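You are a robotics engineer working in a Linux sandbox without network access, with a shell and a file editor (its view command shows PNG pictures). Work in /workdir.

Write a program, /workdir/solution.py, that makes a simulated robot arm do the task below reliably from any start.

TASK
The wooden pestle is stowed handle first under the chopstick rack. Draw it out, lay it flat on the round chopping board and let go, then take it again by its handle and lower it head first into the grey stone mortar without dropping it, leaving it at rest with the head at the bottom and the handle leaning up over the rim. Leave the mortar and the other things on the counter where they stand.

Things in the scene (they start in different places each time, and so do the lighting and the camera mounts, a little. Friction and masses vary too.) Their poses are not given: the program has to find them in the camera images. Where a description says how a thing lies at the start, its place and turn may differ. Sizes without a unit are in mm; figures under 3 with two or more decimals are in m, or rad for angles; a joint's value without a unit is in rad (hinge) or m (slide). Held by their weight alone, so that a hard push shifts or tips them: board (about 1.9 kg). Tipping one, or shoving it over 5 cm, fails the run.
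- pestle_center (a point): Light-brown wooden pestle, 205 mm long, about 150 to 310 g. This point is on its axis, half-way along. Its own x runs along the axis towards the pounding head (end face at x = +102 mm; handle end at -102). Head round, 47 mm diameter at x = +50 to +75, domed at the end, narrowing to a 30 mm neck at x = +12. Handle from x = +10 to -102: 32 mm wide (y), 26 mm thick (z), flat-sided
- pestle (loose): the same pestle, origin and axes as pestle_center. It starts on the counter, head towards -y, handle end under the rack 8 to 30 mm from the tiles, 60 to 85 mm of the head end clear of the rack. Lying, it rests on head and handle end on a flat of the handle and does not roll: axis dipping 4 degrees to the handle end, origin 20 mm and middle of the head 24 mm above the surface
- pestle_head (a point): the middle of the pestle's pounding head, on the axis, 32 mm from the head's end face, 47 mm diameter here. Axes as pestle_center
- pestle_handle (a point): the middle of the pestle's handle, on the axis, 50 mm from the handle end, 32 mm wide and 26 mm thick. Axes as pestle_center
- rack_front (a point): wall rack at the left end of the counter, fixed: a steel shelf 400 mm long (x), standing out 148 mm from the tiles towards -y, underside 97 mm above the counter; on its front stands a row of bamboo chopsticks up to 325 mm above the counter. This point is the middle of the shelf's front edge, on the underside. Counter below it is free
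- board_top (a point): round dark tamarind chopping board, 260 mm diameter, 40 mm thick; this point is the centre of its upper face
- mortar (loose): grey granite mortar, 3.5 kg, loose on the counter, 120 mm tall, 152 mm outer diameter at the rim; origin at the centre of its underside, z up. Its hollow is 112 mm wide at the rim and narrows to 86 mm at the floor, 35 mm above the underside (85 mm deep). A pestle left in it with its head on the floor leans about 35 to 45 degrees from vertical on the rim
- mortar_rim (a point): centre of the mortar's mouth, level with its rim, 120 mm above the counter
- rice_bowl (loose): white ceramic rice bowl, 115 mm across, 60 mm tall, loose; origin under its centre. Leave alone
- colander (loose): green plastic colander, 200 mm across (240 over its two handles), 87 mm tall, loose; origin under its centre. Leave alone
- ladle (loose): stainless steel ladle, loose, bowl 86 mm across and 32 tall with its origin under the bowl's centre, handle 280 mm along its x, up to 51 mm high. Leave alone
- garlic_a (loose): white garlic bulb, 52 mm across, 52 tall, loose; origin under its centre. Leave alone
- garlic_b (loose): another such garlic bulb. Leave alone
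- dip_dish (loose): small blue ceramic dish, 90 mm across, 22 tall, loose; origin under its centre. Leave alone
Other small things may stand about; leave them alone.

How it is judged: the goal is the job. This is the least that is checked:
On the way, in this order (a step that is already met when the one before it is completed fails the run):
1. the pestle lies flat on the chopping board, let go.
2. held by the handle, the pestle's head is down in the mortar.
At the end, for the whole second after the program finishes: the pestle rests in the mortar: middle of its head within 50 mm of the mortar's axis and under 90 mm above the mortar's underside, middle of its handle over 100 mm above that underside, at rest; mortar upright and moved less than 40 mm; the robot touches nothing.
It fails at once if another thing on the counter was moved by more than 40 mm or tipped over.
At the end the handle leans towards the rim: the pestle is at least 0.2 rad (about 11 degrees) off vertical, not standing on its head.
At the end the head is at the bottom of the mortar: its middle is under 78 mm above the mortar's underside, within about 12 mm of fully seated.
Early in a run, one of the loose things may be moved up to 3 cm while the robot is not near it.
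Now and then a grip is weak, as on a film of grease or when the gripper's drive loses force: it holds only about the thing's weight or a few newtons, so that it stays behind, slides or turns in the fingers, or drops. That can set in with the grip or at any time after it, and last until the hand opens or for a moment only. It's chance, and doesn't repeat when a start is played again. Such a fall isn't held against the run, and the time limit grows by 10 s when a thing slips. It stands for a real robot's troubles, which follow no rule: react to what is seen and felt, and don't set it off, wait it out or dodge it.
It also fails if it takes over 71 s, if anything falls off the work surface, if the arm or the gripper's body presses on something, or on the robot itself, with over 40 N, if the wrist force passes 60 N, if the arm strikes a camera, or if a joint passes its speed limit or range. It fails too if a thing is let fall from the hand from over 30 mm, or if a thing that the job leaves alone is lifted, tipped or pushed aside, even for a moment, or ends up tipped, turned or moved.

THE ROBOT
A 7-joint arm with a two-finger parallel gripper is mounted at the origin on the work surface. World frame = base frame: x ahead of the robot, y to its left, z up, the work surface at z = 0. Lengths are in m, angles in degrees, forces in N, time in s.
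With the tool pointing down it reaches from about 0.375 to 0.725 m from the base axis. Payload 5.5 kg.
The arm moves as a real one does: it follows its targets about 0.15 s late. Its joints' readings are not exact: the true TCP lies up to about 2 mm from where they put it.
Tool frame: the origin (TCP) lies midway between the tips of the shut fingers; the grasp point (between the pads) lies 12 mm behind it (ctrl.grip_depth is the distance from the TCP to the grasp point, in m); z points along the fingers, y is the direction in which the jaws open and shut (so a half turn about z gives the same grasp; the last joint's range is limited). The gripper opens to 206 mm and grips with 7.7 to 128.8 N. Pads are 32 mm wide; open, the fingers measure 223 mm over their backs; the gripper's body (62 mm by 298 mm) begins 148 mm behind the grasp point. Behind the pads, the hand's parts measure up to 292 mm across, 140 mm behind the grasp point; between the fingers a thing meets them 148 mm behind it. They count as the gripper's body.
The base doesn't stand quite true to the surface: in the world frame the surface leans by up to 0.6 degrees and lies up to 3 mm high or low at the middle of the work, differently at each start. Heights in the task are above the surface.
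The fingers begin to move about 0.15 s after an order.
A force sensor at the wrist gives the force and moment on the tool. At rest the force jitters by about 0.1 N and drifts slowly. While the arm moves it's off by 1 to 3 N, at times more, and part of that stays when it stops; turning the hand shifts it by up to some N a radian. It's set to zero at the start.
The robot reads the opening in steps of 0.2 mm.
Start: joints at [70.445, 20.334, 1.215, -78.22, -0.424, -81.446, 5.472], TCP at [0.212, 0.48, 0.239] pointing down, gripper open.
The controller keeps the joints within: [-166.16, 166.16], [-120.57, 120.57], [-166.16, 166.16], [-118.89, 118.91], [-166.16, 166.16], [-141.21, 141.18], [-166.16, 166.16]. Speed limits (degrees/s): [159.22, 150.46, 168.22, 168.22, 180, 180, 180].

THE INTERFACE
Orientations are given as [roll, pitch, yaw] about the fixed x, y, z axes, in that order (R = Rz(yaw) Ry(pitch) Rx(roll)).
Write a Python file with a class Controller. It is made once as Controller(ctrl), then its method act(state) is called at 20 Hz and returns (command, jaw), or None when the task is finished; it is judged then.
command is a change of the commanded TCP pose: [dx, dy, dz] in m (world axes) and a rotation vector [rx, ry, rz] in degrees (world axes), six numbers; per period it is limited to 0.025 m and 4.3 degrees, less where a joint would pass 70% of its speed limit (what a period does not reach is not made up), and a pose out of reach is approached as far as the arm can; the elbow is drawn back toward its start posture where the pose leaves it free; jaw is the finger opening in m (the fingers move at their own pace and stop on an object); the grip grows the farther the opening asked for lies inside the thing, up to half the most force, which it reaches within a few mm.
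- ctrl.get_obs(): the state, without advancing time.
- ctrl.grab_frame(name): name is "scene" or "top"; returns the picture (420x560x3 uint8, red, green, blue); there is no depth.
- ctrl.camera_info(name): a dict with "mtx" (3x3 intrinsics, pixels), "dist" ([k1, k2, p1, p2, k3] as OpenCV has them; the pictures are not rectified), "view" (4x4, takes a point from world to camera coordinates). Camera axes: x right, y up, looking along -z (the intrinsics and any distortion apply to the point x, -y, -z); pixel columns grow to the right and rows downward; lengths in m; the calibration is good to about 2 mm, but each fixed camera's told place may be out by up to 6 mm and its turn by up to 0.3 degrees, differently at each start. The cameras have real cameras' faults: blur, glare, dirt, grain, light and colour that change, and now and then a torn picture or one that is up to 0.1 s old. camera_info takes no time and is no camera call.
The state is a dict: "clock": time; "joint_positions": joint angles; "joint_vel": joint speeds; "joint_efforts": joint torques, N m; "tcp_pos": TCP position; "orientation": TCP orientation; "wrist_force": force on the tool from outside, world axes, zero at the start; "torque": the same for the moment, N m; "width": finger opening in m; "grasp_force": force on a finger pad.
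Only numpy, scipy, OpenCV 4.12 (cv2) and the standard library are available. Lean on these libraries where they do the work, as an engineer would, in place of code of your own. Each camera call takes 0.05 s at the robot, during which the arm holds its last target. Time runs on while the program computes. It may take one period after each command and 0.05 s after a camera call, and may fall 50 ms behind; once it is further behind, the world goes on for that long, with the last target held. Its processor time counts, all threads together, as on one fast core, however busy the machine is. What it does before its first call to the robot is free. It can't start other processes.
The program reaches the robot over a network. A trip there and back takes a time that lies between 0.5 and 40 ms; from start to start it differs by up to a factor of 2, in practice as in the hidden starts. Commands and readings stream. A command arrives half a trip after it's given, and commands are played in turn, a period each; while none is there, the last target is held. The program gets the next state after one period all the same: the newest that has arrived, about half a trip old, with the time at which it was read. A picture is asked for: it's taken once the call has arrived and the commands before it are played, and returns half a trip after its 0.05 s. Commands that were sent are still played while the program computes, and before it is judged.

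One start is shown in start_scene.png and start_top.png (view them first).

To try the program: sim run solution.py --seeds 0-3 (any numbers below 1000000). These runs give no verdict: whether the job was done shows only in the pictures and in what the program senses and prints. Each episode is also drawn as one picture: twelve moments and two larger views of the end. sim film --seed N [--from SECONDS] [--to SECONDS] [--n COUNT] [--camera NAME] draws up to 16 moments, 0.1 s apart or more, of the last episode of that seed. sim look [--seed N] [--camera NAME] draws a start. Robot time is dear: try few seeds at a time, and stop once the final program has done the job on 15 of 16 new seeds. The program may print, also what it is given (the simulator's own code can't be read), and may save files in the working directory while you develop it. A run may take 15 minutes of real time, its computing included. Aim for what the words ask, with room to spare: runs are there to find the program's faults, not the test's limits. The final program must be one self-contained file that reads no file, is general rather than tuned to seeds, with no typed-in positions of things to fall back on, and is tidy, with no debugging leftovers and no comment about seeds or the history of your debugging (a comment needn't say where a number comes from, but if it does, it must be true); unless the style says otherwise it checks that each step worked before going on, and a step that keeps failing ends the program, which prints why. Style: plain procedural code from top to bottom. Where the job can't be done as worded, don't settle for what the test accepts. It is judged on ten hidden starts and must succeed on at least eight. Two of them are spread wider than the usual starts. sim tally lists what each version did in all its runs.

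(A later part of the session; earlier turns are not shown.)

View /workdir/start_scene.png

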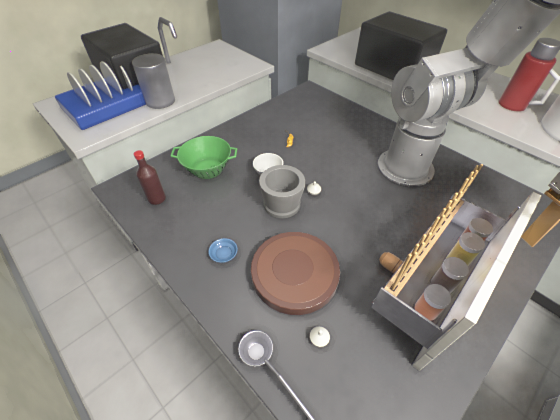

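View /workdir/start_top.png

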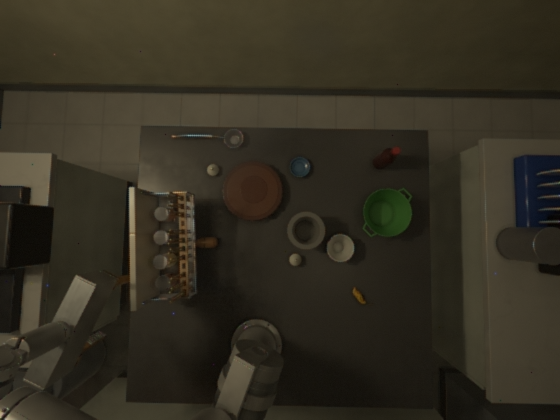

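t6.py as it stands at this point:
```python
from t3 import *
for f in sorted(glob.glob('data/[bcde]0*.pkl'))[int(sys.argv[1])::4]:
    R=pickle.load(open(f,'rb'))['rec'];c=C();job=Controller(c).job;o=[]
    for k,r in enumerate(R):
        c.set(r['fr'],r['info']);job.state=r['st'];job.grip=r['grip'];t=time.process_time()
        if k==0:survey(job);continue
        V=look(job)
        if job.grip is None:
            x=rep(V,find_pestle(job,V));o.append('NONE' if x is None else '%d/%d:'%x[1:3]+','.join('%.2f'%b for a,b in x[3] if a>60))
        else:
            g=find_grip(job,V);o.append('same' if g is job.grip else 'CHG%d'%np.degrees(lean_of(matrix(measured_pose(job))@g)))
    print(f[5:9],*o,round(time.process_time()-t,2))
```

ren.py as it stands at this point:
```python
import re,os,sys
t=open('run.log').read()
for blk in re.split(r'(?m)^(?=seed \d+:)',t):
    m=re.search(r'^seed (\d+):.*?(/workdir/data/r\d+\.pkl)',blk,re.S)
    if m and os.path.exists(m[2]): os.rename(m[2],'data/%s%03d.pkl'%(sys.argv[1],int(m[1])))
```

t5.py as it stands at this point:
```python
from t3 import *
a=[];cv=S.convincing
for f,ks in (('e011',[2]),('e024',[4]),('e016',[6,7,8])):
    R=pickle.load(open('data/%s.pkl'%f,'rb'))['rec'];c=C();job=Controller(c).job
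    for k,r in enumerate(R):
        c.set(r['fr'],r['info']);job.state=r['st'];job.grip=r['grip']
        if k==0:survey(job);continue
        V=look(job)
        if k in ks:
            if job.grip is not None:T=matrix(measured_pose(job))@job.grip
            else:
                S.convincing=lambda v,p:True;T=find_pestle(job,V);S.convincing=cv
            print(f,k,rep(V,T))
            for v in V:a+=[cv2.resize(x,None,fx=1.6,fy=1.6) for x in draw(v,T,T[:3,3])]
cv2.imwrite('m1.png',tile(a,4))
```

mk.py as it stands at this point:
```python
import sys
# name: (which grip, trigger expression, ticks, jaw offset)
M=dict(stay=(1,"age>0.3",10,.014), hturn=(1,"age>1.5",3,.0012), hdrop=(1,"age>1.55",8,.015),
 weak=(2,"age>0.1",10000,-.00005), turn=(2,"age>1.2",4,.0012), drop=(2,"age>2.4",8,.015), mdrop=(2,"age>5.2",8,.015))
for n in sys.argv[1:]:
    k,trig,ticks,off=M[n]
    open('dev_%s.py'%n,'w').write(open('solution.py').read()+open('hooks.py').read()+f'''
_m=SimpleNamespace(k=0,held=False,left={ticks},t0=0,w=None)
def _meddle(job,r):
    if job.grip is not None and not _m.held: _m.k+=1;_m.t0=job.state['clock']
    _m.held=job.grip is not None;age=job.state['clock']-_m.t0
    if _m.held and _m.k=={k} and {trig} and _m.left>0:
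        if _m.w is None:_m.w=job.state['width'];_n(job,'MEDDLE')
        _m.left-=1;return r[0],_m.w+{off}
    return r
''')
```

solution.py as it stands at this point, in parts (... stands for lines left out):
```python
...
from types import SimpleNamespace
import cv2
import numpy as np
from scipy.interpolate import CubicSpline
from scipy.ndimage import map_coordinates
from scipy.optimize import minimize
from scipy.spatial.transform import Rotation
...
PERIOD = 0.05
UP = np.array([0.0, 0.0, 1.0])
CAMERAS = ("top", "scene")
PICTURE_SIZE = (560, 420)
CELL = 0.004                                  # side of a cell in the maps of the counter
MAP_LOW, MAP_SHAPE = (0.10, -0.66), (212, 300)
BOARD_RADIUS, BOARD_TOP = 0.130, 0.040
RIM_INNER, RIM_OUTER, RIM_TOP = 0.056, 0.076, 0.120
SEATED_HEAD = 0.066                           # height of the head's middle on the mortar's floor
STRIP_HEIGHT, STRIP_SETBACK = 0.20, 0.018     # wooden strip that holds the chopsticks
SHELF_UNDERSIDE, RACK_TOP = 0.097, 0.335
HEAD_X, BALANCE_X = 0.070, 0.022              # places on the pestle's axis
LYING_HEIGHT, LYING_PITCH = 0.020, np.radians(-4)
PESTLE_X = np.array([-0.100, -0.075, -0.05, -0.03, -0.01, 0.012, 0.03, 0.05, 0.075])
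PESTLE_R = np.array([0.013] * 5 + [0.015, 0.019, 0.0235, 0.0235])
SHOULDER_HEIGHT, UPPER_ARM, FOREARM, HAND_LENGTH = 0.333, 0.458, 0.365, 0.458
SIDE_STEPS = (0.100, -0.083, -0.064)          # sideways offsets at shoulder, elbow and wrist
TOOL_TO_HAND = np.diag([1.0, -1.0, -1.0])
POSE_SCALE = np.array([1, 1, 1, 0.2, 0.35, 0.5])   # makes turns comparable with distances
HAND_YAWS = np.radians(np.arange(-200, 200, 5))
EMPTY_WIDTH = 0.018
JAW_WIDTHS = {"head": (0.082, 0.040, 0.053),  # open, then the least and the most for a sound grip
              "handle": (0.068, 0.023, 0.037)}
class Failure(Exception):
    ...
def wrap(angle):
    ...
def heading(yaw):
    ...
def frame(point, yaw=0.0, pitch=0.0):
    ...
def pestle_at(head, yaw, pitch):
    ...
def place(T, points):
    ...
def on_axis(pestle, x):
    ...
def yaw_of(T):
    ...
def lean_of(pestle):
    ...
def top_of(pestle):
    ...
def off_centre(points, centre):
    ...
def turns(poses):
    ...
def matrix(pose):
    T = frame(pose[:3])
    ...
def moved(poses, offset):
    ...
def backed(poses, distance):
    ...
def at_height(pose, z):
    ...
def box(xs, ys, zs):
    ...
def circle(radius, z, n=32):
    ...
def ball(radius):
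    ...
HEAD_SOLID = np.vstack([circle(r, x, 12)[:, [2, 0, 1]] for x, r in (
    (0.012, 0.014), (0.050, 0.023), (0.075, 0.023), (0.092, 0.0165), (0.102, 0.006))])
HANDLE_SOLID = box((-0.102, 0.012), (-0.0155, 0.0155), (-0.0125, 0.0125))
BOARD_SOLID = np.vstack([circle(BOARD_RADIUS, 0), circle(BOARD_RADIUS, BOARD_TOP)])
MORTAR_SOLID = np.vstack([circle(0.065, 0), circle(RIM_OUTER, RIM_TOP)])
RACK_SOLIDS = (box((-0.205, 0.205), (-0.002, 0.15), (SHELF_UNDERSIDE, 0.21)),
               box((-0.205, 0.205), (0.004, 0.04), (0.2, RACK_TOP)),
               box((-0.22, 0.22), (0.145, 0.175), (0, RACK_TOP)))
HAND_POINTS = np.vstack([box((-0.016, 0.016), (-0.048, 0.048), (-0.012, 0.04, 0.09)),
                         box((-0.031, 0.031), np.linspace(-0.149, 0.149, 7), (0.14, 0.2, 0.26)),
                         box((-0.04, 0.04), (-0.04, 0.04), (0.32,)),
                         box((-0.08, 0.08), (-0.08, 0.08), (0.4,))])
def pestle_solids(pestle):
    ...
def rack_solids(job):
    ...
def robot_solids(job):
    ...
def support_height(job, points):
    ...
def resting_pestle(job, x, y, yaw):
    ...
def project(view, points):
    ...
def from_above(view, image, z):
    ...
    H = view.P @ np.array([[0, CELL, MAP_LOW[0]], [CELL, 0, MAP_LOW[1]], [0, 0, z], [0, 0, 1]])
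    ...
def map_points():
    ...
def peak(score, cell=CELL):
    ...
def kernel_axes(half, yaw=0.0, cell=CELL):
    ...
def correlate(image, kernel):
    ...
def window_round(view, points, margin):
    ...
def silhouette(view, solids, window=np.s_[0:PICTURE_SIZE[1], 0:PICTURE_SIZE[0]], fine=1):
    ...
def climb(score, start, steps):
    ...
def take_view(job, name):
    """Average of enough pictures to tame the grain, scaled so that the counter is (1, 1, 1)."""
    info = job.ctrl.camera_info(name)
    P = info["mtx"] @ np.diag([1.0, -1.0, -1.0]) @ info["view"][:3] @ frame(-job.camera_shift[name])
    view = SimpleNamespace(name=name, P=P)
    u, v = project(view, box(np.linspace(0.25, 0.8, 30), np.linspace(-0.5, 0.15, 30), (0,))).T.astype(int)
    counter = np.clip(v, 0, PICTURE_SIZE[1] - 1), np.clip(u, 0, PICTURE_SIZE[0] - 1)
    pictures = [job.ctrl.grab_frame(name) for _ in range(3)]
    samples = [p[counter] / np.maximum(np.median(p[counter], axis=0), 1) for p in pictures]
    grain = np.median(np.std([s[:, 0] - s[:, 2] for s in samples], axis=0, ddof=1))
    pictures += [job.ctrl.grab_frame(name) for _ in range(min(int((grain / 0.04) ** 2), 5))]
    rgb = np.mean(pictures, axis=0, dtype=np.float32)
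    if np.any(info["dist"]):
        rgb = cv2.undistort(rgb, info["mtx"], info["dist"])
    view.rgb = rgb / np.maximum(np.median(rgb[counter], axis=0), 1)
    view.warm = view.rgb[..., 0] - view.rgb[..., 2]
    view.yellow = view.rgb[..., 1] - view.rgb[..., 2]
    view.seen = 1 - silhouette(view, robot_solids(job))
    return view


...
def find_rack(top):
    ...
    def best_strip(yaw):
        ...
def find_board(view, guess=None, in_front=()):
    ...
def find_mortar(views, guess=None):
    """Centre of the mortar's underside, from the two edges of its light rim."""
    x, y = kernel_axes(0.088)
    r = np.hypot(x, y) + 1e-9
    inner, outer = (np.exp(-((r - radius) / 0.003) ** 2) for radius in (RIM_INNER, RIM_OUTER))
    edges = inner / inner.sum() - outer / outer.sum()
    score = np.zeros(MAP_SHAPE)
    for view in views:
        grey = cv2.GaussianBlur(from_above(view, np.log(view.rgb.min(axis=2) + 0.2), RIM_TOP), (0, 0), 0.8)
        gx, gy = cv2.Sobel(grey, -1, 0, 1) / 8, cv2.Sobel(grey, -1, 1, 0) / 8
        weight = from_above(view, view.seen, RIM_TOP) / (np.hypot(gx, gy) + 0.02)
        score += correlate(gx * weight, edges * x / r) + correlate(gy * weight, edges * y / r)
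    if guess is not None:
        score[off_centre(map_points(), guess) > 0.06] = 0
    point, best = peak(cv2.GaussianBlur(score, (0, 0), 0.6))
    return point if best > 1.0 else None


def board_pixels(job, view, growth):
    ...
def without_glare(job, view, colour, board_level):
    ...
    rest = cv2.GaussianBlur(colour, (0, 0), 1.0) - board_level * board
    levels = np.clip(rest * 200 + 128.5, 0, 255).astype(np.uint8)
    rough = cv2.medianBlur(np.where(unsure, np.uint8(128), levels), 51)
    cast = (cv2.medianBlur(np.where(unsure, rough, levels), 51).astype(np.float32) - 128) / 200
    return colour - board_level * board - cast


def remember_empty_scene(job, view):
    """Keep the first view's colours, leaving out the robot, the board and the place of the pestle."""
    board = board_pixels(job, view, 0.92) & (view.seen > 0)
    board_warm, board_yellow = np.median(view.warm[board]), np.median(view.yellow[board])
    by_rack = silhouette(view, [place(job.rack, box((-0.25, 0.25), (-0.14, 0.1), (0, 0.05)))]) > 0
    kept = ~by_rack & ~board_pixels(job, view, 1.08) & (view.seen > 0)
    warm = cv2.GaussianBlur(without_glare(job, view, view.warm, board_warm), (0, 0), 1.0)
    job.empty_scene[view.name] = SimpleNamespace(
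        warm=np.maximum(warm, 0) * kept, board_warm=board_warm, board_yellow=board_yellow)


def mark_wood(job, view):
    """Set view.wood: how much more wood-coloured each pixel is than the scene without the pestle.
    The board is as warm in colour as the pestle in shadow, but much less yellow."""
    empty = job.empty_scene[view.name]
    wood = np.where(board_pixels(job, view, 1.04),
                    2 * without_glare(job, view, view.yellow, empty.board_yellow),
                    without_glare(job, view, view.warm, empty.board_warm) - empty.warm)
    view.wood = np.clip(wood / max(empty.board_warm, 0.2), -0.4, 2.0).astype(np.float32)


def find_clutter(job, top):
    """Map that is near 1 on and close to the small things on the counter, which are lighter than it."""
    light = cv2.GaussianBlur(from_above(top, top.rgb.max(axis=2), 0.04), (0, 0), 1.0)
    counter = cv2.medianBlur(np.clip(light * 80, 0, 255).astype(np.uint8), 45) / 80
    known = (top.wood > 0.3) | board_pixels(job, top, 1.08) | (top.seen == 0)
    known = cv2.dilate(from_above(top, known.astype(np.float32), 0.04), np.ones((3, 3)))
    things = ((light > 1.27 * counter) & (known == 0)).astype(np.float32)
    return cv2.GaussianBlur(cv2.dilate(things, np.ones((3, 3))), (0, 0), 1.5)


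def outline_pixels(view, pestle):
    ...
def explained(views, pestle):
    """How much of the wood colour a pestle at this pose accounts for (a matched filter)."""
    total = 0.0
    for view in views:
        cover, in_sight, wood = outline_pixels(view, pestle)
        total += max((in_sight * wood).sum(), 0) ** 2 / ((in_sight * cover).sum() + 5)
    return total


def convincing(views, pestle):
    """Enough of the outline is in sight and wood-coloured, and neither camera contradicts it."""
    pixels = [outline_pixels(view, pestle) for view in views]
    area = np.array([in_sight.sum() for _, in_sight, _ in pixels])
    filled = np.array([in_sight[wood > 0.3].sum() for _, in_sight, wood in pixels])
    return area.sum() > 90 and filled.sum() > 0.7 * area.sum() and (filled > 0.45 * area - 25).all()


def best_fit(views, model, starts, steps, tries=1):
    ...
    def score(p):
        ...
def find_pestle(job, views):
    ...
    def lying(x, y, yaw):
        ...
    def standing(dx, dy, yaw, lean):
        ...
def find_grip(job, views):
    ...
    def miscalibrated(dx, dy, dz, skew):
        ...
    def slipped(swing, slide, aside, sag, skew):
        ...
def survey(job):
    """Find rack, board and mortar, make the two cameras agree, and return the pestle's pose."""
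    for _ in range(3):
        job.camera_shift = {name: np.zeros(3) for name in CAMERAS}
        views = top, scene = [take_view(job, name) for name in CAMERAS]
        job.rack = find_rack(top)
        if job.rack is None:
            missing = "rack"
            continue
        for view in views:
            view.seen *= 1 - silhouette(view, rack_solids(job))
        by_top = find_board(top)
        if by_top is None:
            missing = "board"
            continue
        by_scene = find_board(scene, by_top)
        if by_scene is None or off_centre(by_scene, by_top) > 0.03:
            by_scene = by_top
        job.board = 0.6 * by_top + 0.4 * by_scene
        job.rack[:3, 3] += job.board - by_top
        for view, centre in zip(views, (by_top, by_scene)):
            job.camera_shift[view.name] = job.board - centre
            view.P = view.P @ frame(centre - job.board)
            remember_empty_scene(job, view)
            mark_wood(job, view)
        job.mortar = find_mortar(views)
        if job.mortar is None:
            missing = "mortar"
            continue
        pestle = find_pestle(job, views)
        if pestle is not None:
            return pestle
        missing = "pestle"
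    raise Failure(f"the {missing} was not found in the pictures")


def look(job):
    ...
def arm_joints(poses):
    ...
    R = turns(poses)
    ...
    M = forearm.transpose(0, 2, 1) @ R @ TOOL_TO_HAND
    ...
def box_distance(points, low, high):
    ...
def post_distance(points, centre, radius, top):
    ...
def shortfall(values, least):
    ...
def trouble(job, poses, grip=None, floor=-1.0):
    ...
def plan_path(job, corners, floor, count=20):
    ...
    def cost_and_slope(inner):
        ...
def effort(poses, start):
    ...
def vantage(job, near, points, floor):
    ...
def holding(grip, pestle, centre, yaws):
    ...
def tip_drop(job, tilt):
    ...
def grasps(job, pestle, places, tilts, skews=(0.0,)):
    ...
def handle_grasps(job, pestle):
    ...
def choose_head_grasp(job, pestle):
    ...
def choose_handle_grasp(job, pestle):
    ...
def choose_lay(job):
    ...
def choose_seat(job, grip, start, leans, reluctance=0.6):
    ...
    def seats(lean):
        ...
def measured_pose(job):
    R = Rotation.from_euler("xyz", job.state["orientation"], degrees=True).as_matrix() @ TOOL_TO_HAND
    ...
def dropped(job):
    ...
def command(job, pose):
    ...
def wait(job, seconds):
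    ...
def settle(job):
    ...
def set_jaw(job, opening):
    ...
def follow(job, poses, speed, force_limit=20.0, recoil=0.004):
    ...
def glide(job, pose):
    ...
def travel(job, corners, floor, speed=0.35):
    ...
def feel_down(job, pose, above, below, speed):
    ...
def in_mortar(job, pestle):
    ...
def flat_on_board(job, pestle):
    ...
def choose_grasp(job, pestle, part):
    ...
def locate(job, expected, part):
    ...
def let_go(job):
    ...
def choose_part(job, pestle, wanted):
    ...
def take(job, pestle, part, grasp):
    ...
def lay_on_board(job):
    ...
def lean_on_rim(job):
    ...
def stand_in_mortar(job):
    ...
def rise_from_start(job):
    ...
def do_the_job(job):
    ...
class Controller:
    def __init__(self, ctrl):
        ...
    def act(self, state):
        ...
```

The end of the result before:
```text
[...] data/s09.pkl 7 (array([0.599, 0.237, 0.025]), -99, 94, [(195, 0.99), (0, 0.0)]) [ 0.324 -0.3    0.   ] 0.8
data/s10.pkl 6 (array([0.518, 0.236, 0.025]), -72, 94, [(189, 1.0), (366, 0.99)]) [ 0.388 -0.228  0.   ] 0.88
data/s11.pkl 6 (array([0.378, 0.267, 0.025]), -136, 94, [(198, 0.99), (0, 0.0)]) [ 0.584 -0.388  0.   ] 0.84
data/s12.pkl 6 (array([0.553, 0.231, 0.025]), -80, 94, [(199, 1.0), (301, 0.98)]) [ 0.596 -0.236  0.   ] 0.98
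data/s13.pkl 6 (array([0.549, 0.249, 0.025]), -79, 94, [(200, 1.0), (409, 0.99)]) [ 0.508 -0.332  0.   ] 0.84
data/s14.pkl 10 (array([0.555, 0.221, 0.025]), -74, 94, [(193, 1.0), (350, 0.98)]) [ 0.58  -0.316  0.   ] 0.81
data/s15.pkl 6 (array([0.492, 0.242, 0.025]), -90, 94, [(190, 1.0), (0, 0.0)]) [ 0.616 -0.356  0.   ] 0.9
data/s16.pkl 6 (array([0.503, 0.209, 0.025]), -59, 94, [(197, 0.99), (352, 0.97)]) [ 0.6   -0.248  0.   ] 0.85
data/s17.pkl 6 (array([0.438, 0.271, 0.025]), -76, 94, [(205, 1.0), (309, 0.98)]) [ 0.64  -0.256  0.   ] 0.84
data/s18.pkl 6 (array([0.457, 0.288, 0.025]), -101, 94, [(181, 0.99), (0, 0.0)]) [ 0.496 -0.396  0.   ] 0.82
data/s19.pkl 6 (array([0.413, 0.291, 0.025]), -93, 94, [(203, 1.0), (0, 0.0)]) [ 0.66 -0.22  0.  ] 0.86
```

```bash
cd /workdir; sed -i "s/(('e011',\[2\]),('e024',\[4\]),('e016',\[6,7,8\]))/(('c013',[0,1]),('e017',[3,5]),('b004',[5]))/; s/if k==0:survey(job);continue/if k==0:survey(job)/" t5.py; python3 t5.py
```

View /workdir/m1.png

```text
c013 0 (array([0.549, 0.248, 0.025]), -81, 94, [(200, 1.0), (415, 0.99)])
c013 1 (array([0.549, 0.248, 0.025]), -80, 94, [(199, 0.64), (415, 0.99)])
e017 3 (array([ 0.477, -0.058,  0.065]), -74, 94, [(427, 1.0), (832, 0.62)])
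e017 5 (array([ 0.63 , -0.272,  0.066]), -111, 44, [(312, 1.0), (243, 0.65)])
b004 5 (array([ 0.587, -0.292,  0.066]), -111, 44, [(302, 1.0), (219, 0.75)])
```

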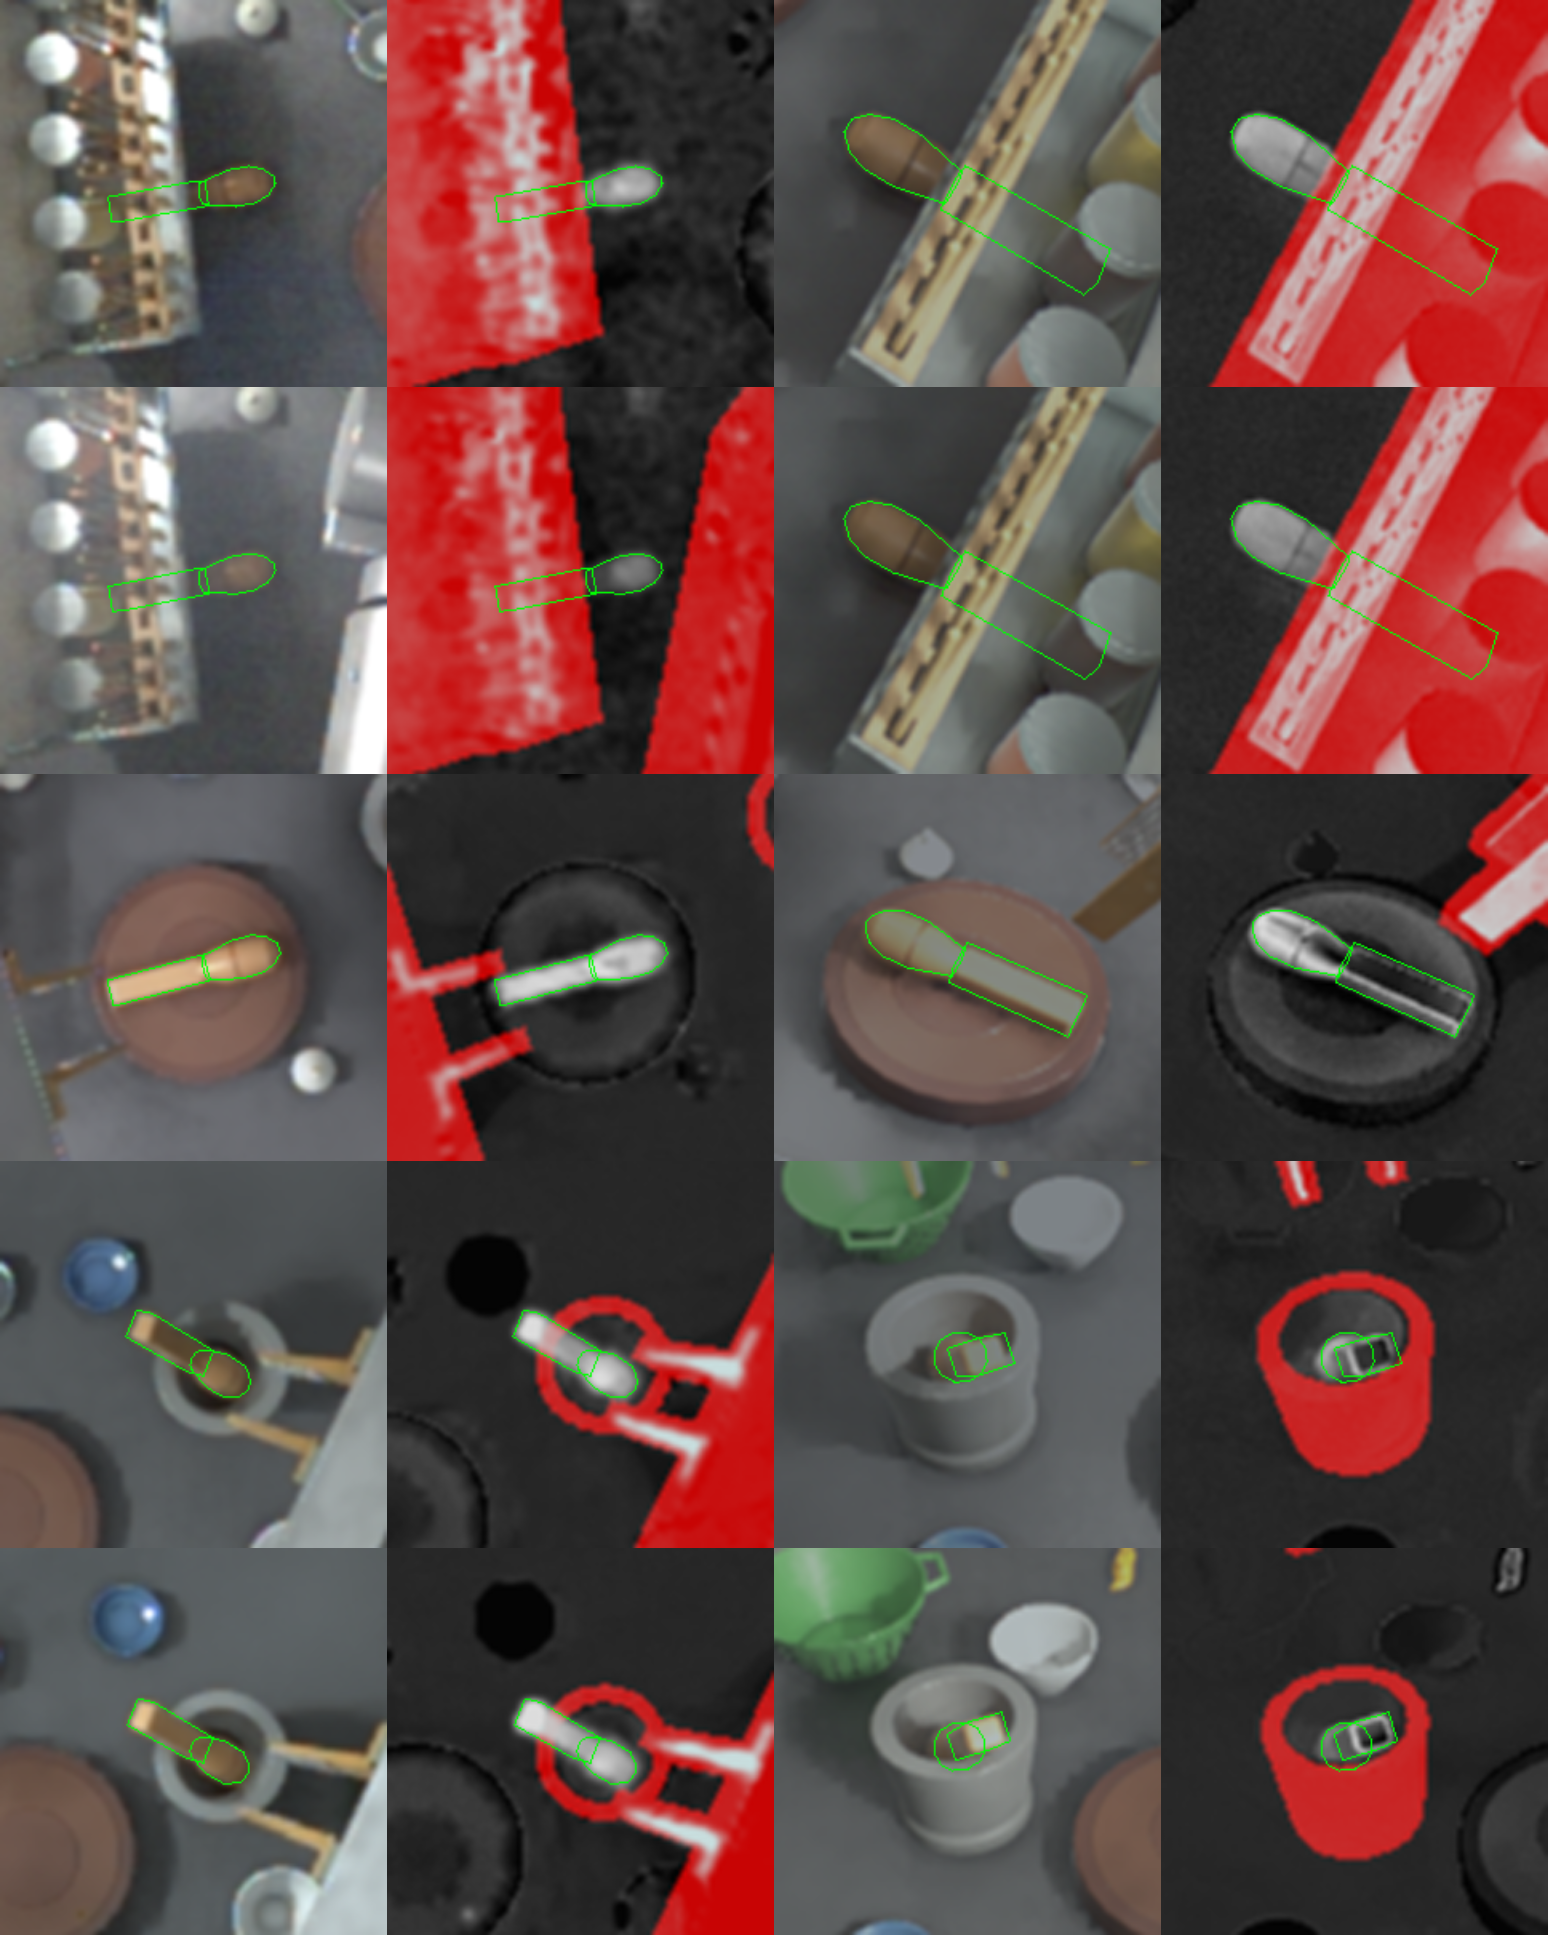

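```bash
cd /workdir; python3 - <<'E'
s=open('solution.py').read()
def rep(a,b):
    global s
    assert a in s,a
    s=s.replace(a,b)
rep("    view.rgb = rgb / np","    view.blown = rgb[..., 1] > 245\n    view.rgb = rgb / np")
rep('''    The board is as warm in colour as the pestle in shadow, but much less yellow."""
    empty = job.empty_scene[view.name]
    wood = np.where(board_pixels(job, view, 1.04),
''','''    The board is as warm in colour as the pestle in shadow, but much less yellow. Overexposed pixels
    have lost their colour: they count as wood on the dark board, and as unseen elsewhere."""
    empty, on_board = job.empty_scene[view.name], board_pixels(job, view, 1.04)
    wood = np.where(on_board,
''')
rep("-0.4, 2.0).astype(np.float32)\n","-0.4, 2.0).astype(np.float32)\n    view.wood[view.blown & on_board] = 1.5\n    view.seen[view.blown & ~on_board] = 0\n")
rep("| (top.seen == 0)\n    known = cv2","| ((top.seen == 0) & ~top.blown)\n    known = cv2")
rep("in_sight[wood > 0.3]","in_sight[wood > 0.2]")
rep('''            remember_empty_scene(job, view)
            mark_wood(job, view)
''','')
rep('''            continue
        pestle = find_pestle(job, views)
''','''            continue
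        for view in views:
            remember_empty_scene(job, view)
            mark_wood(job, view)
        pestle = find_pestle(job, views)
''')
open('solution.py','w').write(s)
E
sed -i 's/w > \.3/w > .2/' hooks.py t3.py
for i in 0 1 2 3; do python3 t6.py $i > mk$i.log 2>&1 & done; wait; sort mk?.log | grep -E "NONE|CHG|0\.[5-7][0-9] .|c013|e017|Err"
sed -i 's/hturn=(1,"age>1.5",3,.0012)/hturn=(1,"age>1.2",4,-.0001), hweak=(1,"age>0.1",10000,-.00005)/; s/turn=(2,"age>1.2",4,.0012)/turn=(2,"age>0.7",14,-.00003)/' mk.py
cat solution.py hooks.py > dev.py; python3 mk.py hturn hweak turn; (sim run dev.py --seeds 11; sim run dev_hturn.py --seeds 16; sim run dev_hweak.py --seeds 26;  sim run dev_turn.py --seeds 27 ) > run.log; python3 ren.py f; cut -c1-170 run.log
```

```text
c013 -80/94:0.82,0.99 -78/94:0.82,1.00 same -69/94:0.99,0.96 same -108/43:1.00,0.90 0.38
c015 -91/94:1.00 same -90/94:1.00,0.95 CHG4 71/41:1.00,0.94 0.46
d016 -60/94:0.99,0.97 CHG106 same same same same same 0.23
e011 -135/94:1.00 CHG159 -113/94:0.96,0.92 same -131/40:1.00,0.90 0.36
e017 -76/94:1.00,0.98 same -74/94:1.00,0.95 same -111/44:1.00,0.94 0.37
e024 -94/94:1.00 same -102/94:1.00,0.90 CHG23 -100/43:1.00,0.89 0.38
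seed 11: ran (39.84 s, 3.16 s of it while the program computed)
  peaks (forces smoothed over 0.04 s; joint_speed as a share of its limit): {'wrist_N': 16.66, 'joint_speed': 0.4}
  printed:
    0.0 see (array([0.379, 0.269, 0.025]), -134, 94) [(191, 1.0), (0, 0.0)] B [ 0.542 -0.009] M [ 0.584 -0.388]
    4.2 see (array([0.379, 0.269, 0.025]), -135, 94) [(190, 1.0), (0, 0.0)] B [0.535 0.018] M [ 0.584 -0.388]
    9.3 take head None [52. -5.] 0.0476 62 [  48.   27.  -11. -112.   10.  -38.  -20.]
    12.8 inhand same 0.0476 62 B [0.535 0.018] M [ 0.584 -0.388]
    16.1 stop [-0.  -0.2  1. ] lim 3.0 z 0.0674 (array([ 0.492, -0.038,  0.067]), -127, 94) [-0.4 -0.5 -1.9]
    16.1 letgo (array([ 0.492, -0.038,  0.067]), -127, 94) [60. -5.] 0.0476 62
    19.2 see (array([ 0.486, -0.043,  0.065]), -131, 94) [(411, 0.79), (735, 0.96)] B [0.535 0.018] M [ 0.584 -0.388]
    24.5 take handle None [49. 10.] 0.0317 64 [ 13.  41.   2. -78.  -7. -70. -31.]
    28.6 inhand same 0.0317 64 B [0.535 0.018] M [ 0.584 -0.388]
    33.8 stop [0.2 0.1 1. ] lim 3.0 z 0.1677 (array([ 0.582, -0.39 ,  0.058]), -130, 30) [-1.9 -1.9 -5. ]
    35.0 stop [-0.3 -0.7  0.6] lim (3.0, 3.0, 10.0) z 0.1643 (array([ 0.581, -0.392,  0.062]), -130, 35) [-2.  -1.5 -3.9]
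    35.0 letgo (array([ 0.581, -0.392,  0.062]), -130, 35) [ 50. -50.] 0.0317 64
    37.8 see (array([ 0.577, -0.4  ,  0.066]), -131, 42) [(299, 1.0), (203, 0.91)] B [0.535 0.018] M [ 0.584 -0.388]
    Done: the pestle leans in the mortar.
    /workdir/data/r1799227255976392922.pkl
seed 11 drawn, picture: /workdir/pics/film_57_11.png
1 run
seed 16: ran (41.73 s, 2.64 s of it while the program computed)
  peaks (forces smoothed over 0.04 s; joint_speed as a share of its limit): {'wrist_N': 8.65, 'joint_speed': 0.57}
  printed:
    0.0 see (array([0.504, 0.21 , 0.025]), -59, 94) [(193, 1.0), (347, 0.98)] B [ 0.615 -0.03 ] M [ 0.6   -0.248]
    5.7 see (array([0.504, 0.209, 0.025]), -59, 94) [(195, 1.0), (405, 0.97)] B [ 0.606 -0.048] M [ 0.6   -0.248]
    11.9 take head None [121. -28.] 0.0458 64 [   1.   43.   11.  -83.   20.  -67. -122.]
    13.1 MEDDLE
    15.1 inhand same 0.0456 64 B [ 0.606 -0.048] M [ 0.6   -0.248]
    18.1 stop [-0.  -0.1  1. ] lim 3.0 z 0.0686 (array([ 0.63 , -0.112,  0.069]), -70, 94) [ 1.7  1.6 -3.1]
    18.1 letgo (array([ 0.63 , -0.112,  0.069]), -70, 94) [110. -28.] 0.0456 64
    22.3 see (array([ 0.631, -0.11 ,  0.065]), -70, 94) [(423, 0.99), (896, 0.95)] B [ 0.606 -0.048] M [ 0.6   -0.248]
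    27.2 take handle None [110.  24.] 0.0319 64 [ 29.  38.  -9. -94. -24. -51. -73.]
    30.7 inhand same 0.0319 64 B [ 0.606 -0.048] M [ 0.6   -0.248]
    35.1 stop [-0.   0.2  1. ] lim 3.0 z 0.1786 (array([ 0.598, -0.251,  0.067]), -110, 30) [ 0.5  1.5 -4.2]
    37.0 stop [-0.5 -0.5  0.7] lim (3.0, 3.0, 10.0) z 0.1703 (array([ 0.597, -0.254,  0.073]), -110, 39) [-0.3  0.7 -3.5]
    37.0 letgo (array([ 0.597, -0.254,  0.073]), -110, 39) [ 70. -32.] 0.0319 64
    39.7 see (array([ 0.59 , -0.262,  0.066]), -114, 43) [(302, 0.98), (218, 0.93)] B [ 0.606 -0.048] M [ 0.6   -0.248]
    Done: the pestle leans in the mortar.
    /workdir/data/r1799227313414778408.pkl
seed 16 drawn, picture: /workdir/pics/film_58_16.png
1 run
seed 26: ran (39.63 s, 2.99 s of it while the program computed)
  peaks (forces smoothed over 0.04 s; joint_speed as a share of its limit): {'wrist_N': 13.49, 'joint_speed': 0.47}
  printed:
    0.0 see (array([0.475, 0.292, 0.025]), -88, 94) [(191, 1.0), (413, 1.0)] B [0.556 0.069] M [ 0.416 -0.204]
    4.4 see (array([0.475, 0.292, 0.025]), -87, 94) [(191, 1.0), (454, 0.99)] B [0.556 0.069] M [ 0.412 -0.208]
    9.9 take head None [ 93. -20.] 0.0456 64 [  18.   32.    4. -100.   25.  -44.  -89.]
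    10.0 MEDDLE
    13.0 inhand same 0.0462 25 B [0.574 0.08 ] M [ 0.412 -0.208]
    17.0 stop [-0.1 -0.2  1. ] lim 3.0 z 0.0662 (array([0.574, 0.01 , 0.065]), -90, 94) [1.6 0.8 6.4]
    17.0 letgo (array([0.574, 0.01 , 0.065]), -90, 94) [ 90. -20.] 0.0462 25
    20.4 see (array([0.574, 0.013, 0.065]), -90, 94) [(419, 0.99), (1042, 0.95)] B [0.574 0.08 ] M [ 0.412 -0.208]
    25.5 take handle None [90. 24.] 0.0317 64 [ 34.  47.  -1. -74. -20. -74. -49.]
    29.3 inhand same 0.0317 64 B [0.574 0.08 ] M [ 0.416 -0.204]
    33.6 stop [0.1 0.2 1. ] lim 3.0 z 0.1808 (array([ 0.416, -0.208,  0.068]), -100, 30) [-0.4 -0.5  6.5]
    34.9 stop [-0.3 -0.6  0.7] lim (3.0, 3.0, 10.0) z 0.1775 (array([ 0.415, -0.21 ,  0.074]), -100, 35) [ 0.   0.8 -1.1]
    34.9 letgo (array([ 0.415, -0.21 ,  0.074]), -100, 35) [ 80. -36.] 0.0317 64
    37.6 see (array([ 0.41 , -0.223,  0.066]), -97, 43) [(290, 1.0), (301, 0.93)] B [0.574 0.08 ] M [ 0.416 -0.204]
    Done: the pestle leans in the mortar.
    /workdir/data/r1799227368128024480.pkl
seed 26 drawn, picture: /workdir/pics/film_59_26.png
1 run
seed 27: ran (45.03 s, 3.38 s of it while the program computed)
  peaks (forces smoothed over 0.04 s; joint_speed as a share of its limit): {'wrist_N': 19.6, 'joint_speed': 0.51}
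  printed:
    0.0 see (array([0.4  , 0.199, 0.025]), -101, 94) [(184, 1.0), (8, 0.44)] B [ 0.605 -0.159] M [ 0.444 -0.34 ]
    5.4 see (array([0.401, 0.2  , 0.025]), -103, 94) [(183, 1.0), (45, 0.95)] B [ 0.617 -0.185] M [ 0.444 -0.336]
    10.9 take head None [ 84. -10.] 0.046 64 [  32.   26.  -12. -112.   22.  -40.  -79.]
    15.6 inhand same 0.046 64 B [ 0.617 -0.185] M [ 0.444 -0.336]
    19.2 stop [-0.1 -0.1  1. ] lim 3.0 z 0.0649 (array([ 0.603, -0.253,  0.063]), -102, 94) [0.5 0.4 6.8]
    19.2 letgo (array([ 0.603, -0.253,  0.063]), -102, 94) [ 85. -10.] 0.046 64
    22.4 see (array([ 0.609, -0.249,  0.065]), -100, 94) [(421, 1.0), (677, 0.98)] B [ 0.617 -0.185] M [ 0.444 -0.336]
    27.4 take handle None [80. 24.] 0.0319 64 [ 10.  48.  -3. -72. -22. -69. -62.]
    28.1 MEDDLE
    30.8 inhand ('CHANGED', (array([ 0.442, -0.34 ,  0.175]), -110, 30), (array([ 0.479, -0.256,  0.158]), 68, 13)) 0.0317 64 B [ 0.617 -0.185] M [ 0.444 -0.336]
    37.5 stop [ 0. -0.  1.] lim 3.0 z 0.1958 (array([ 0.443, -0.335,  0.063]), 120, 0) [ 0.   0.6 -2.3]
    40.0 stop [-0.3 -0.8  0.5] lim (3.0, 3.0, 10.0) z 0.1838 (array([ 0.447, -0.336,  0.067]), -108, 29) [-0.8 -0.9 -1.7]
    40.0 letgo (array([ 0.447, -0.336,  0.067]), -108, 29) [70.  2.] 0.0317 64
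    42.9 see (array([ 0.441, -0.353,  0.066]), -111, 42) [(226, 1.0), (142, 0.91)] B [ 0.617 -0.185] M [ 0.444 -0.336]
    Done: the pestle leans in the mortar.
    /workdir/data/r1799227505854081101.pkl
seed 27 drawn, picture: /workdir/pics/film_60_27.png
1 run
```

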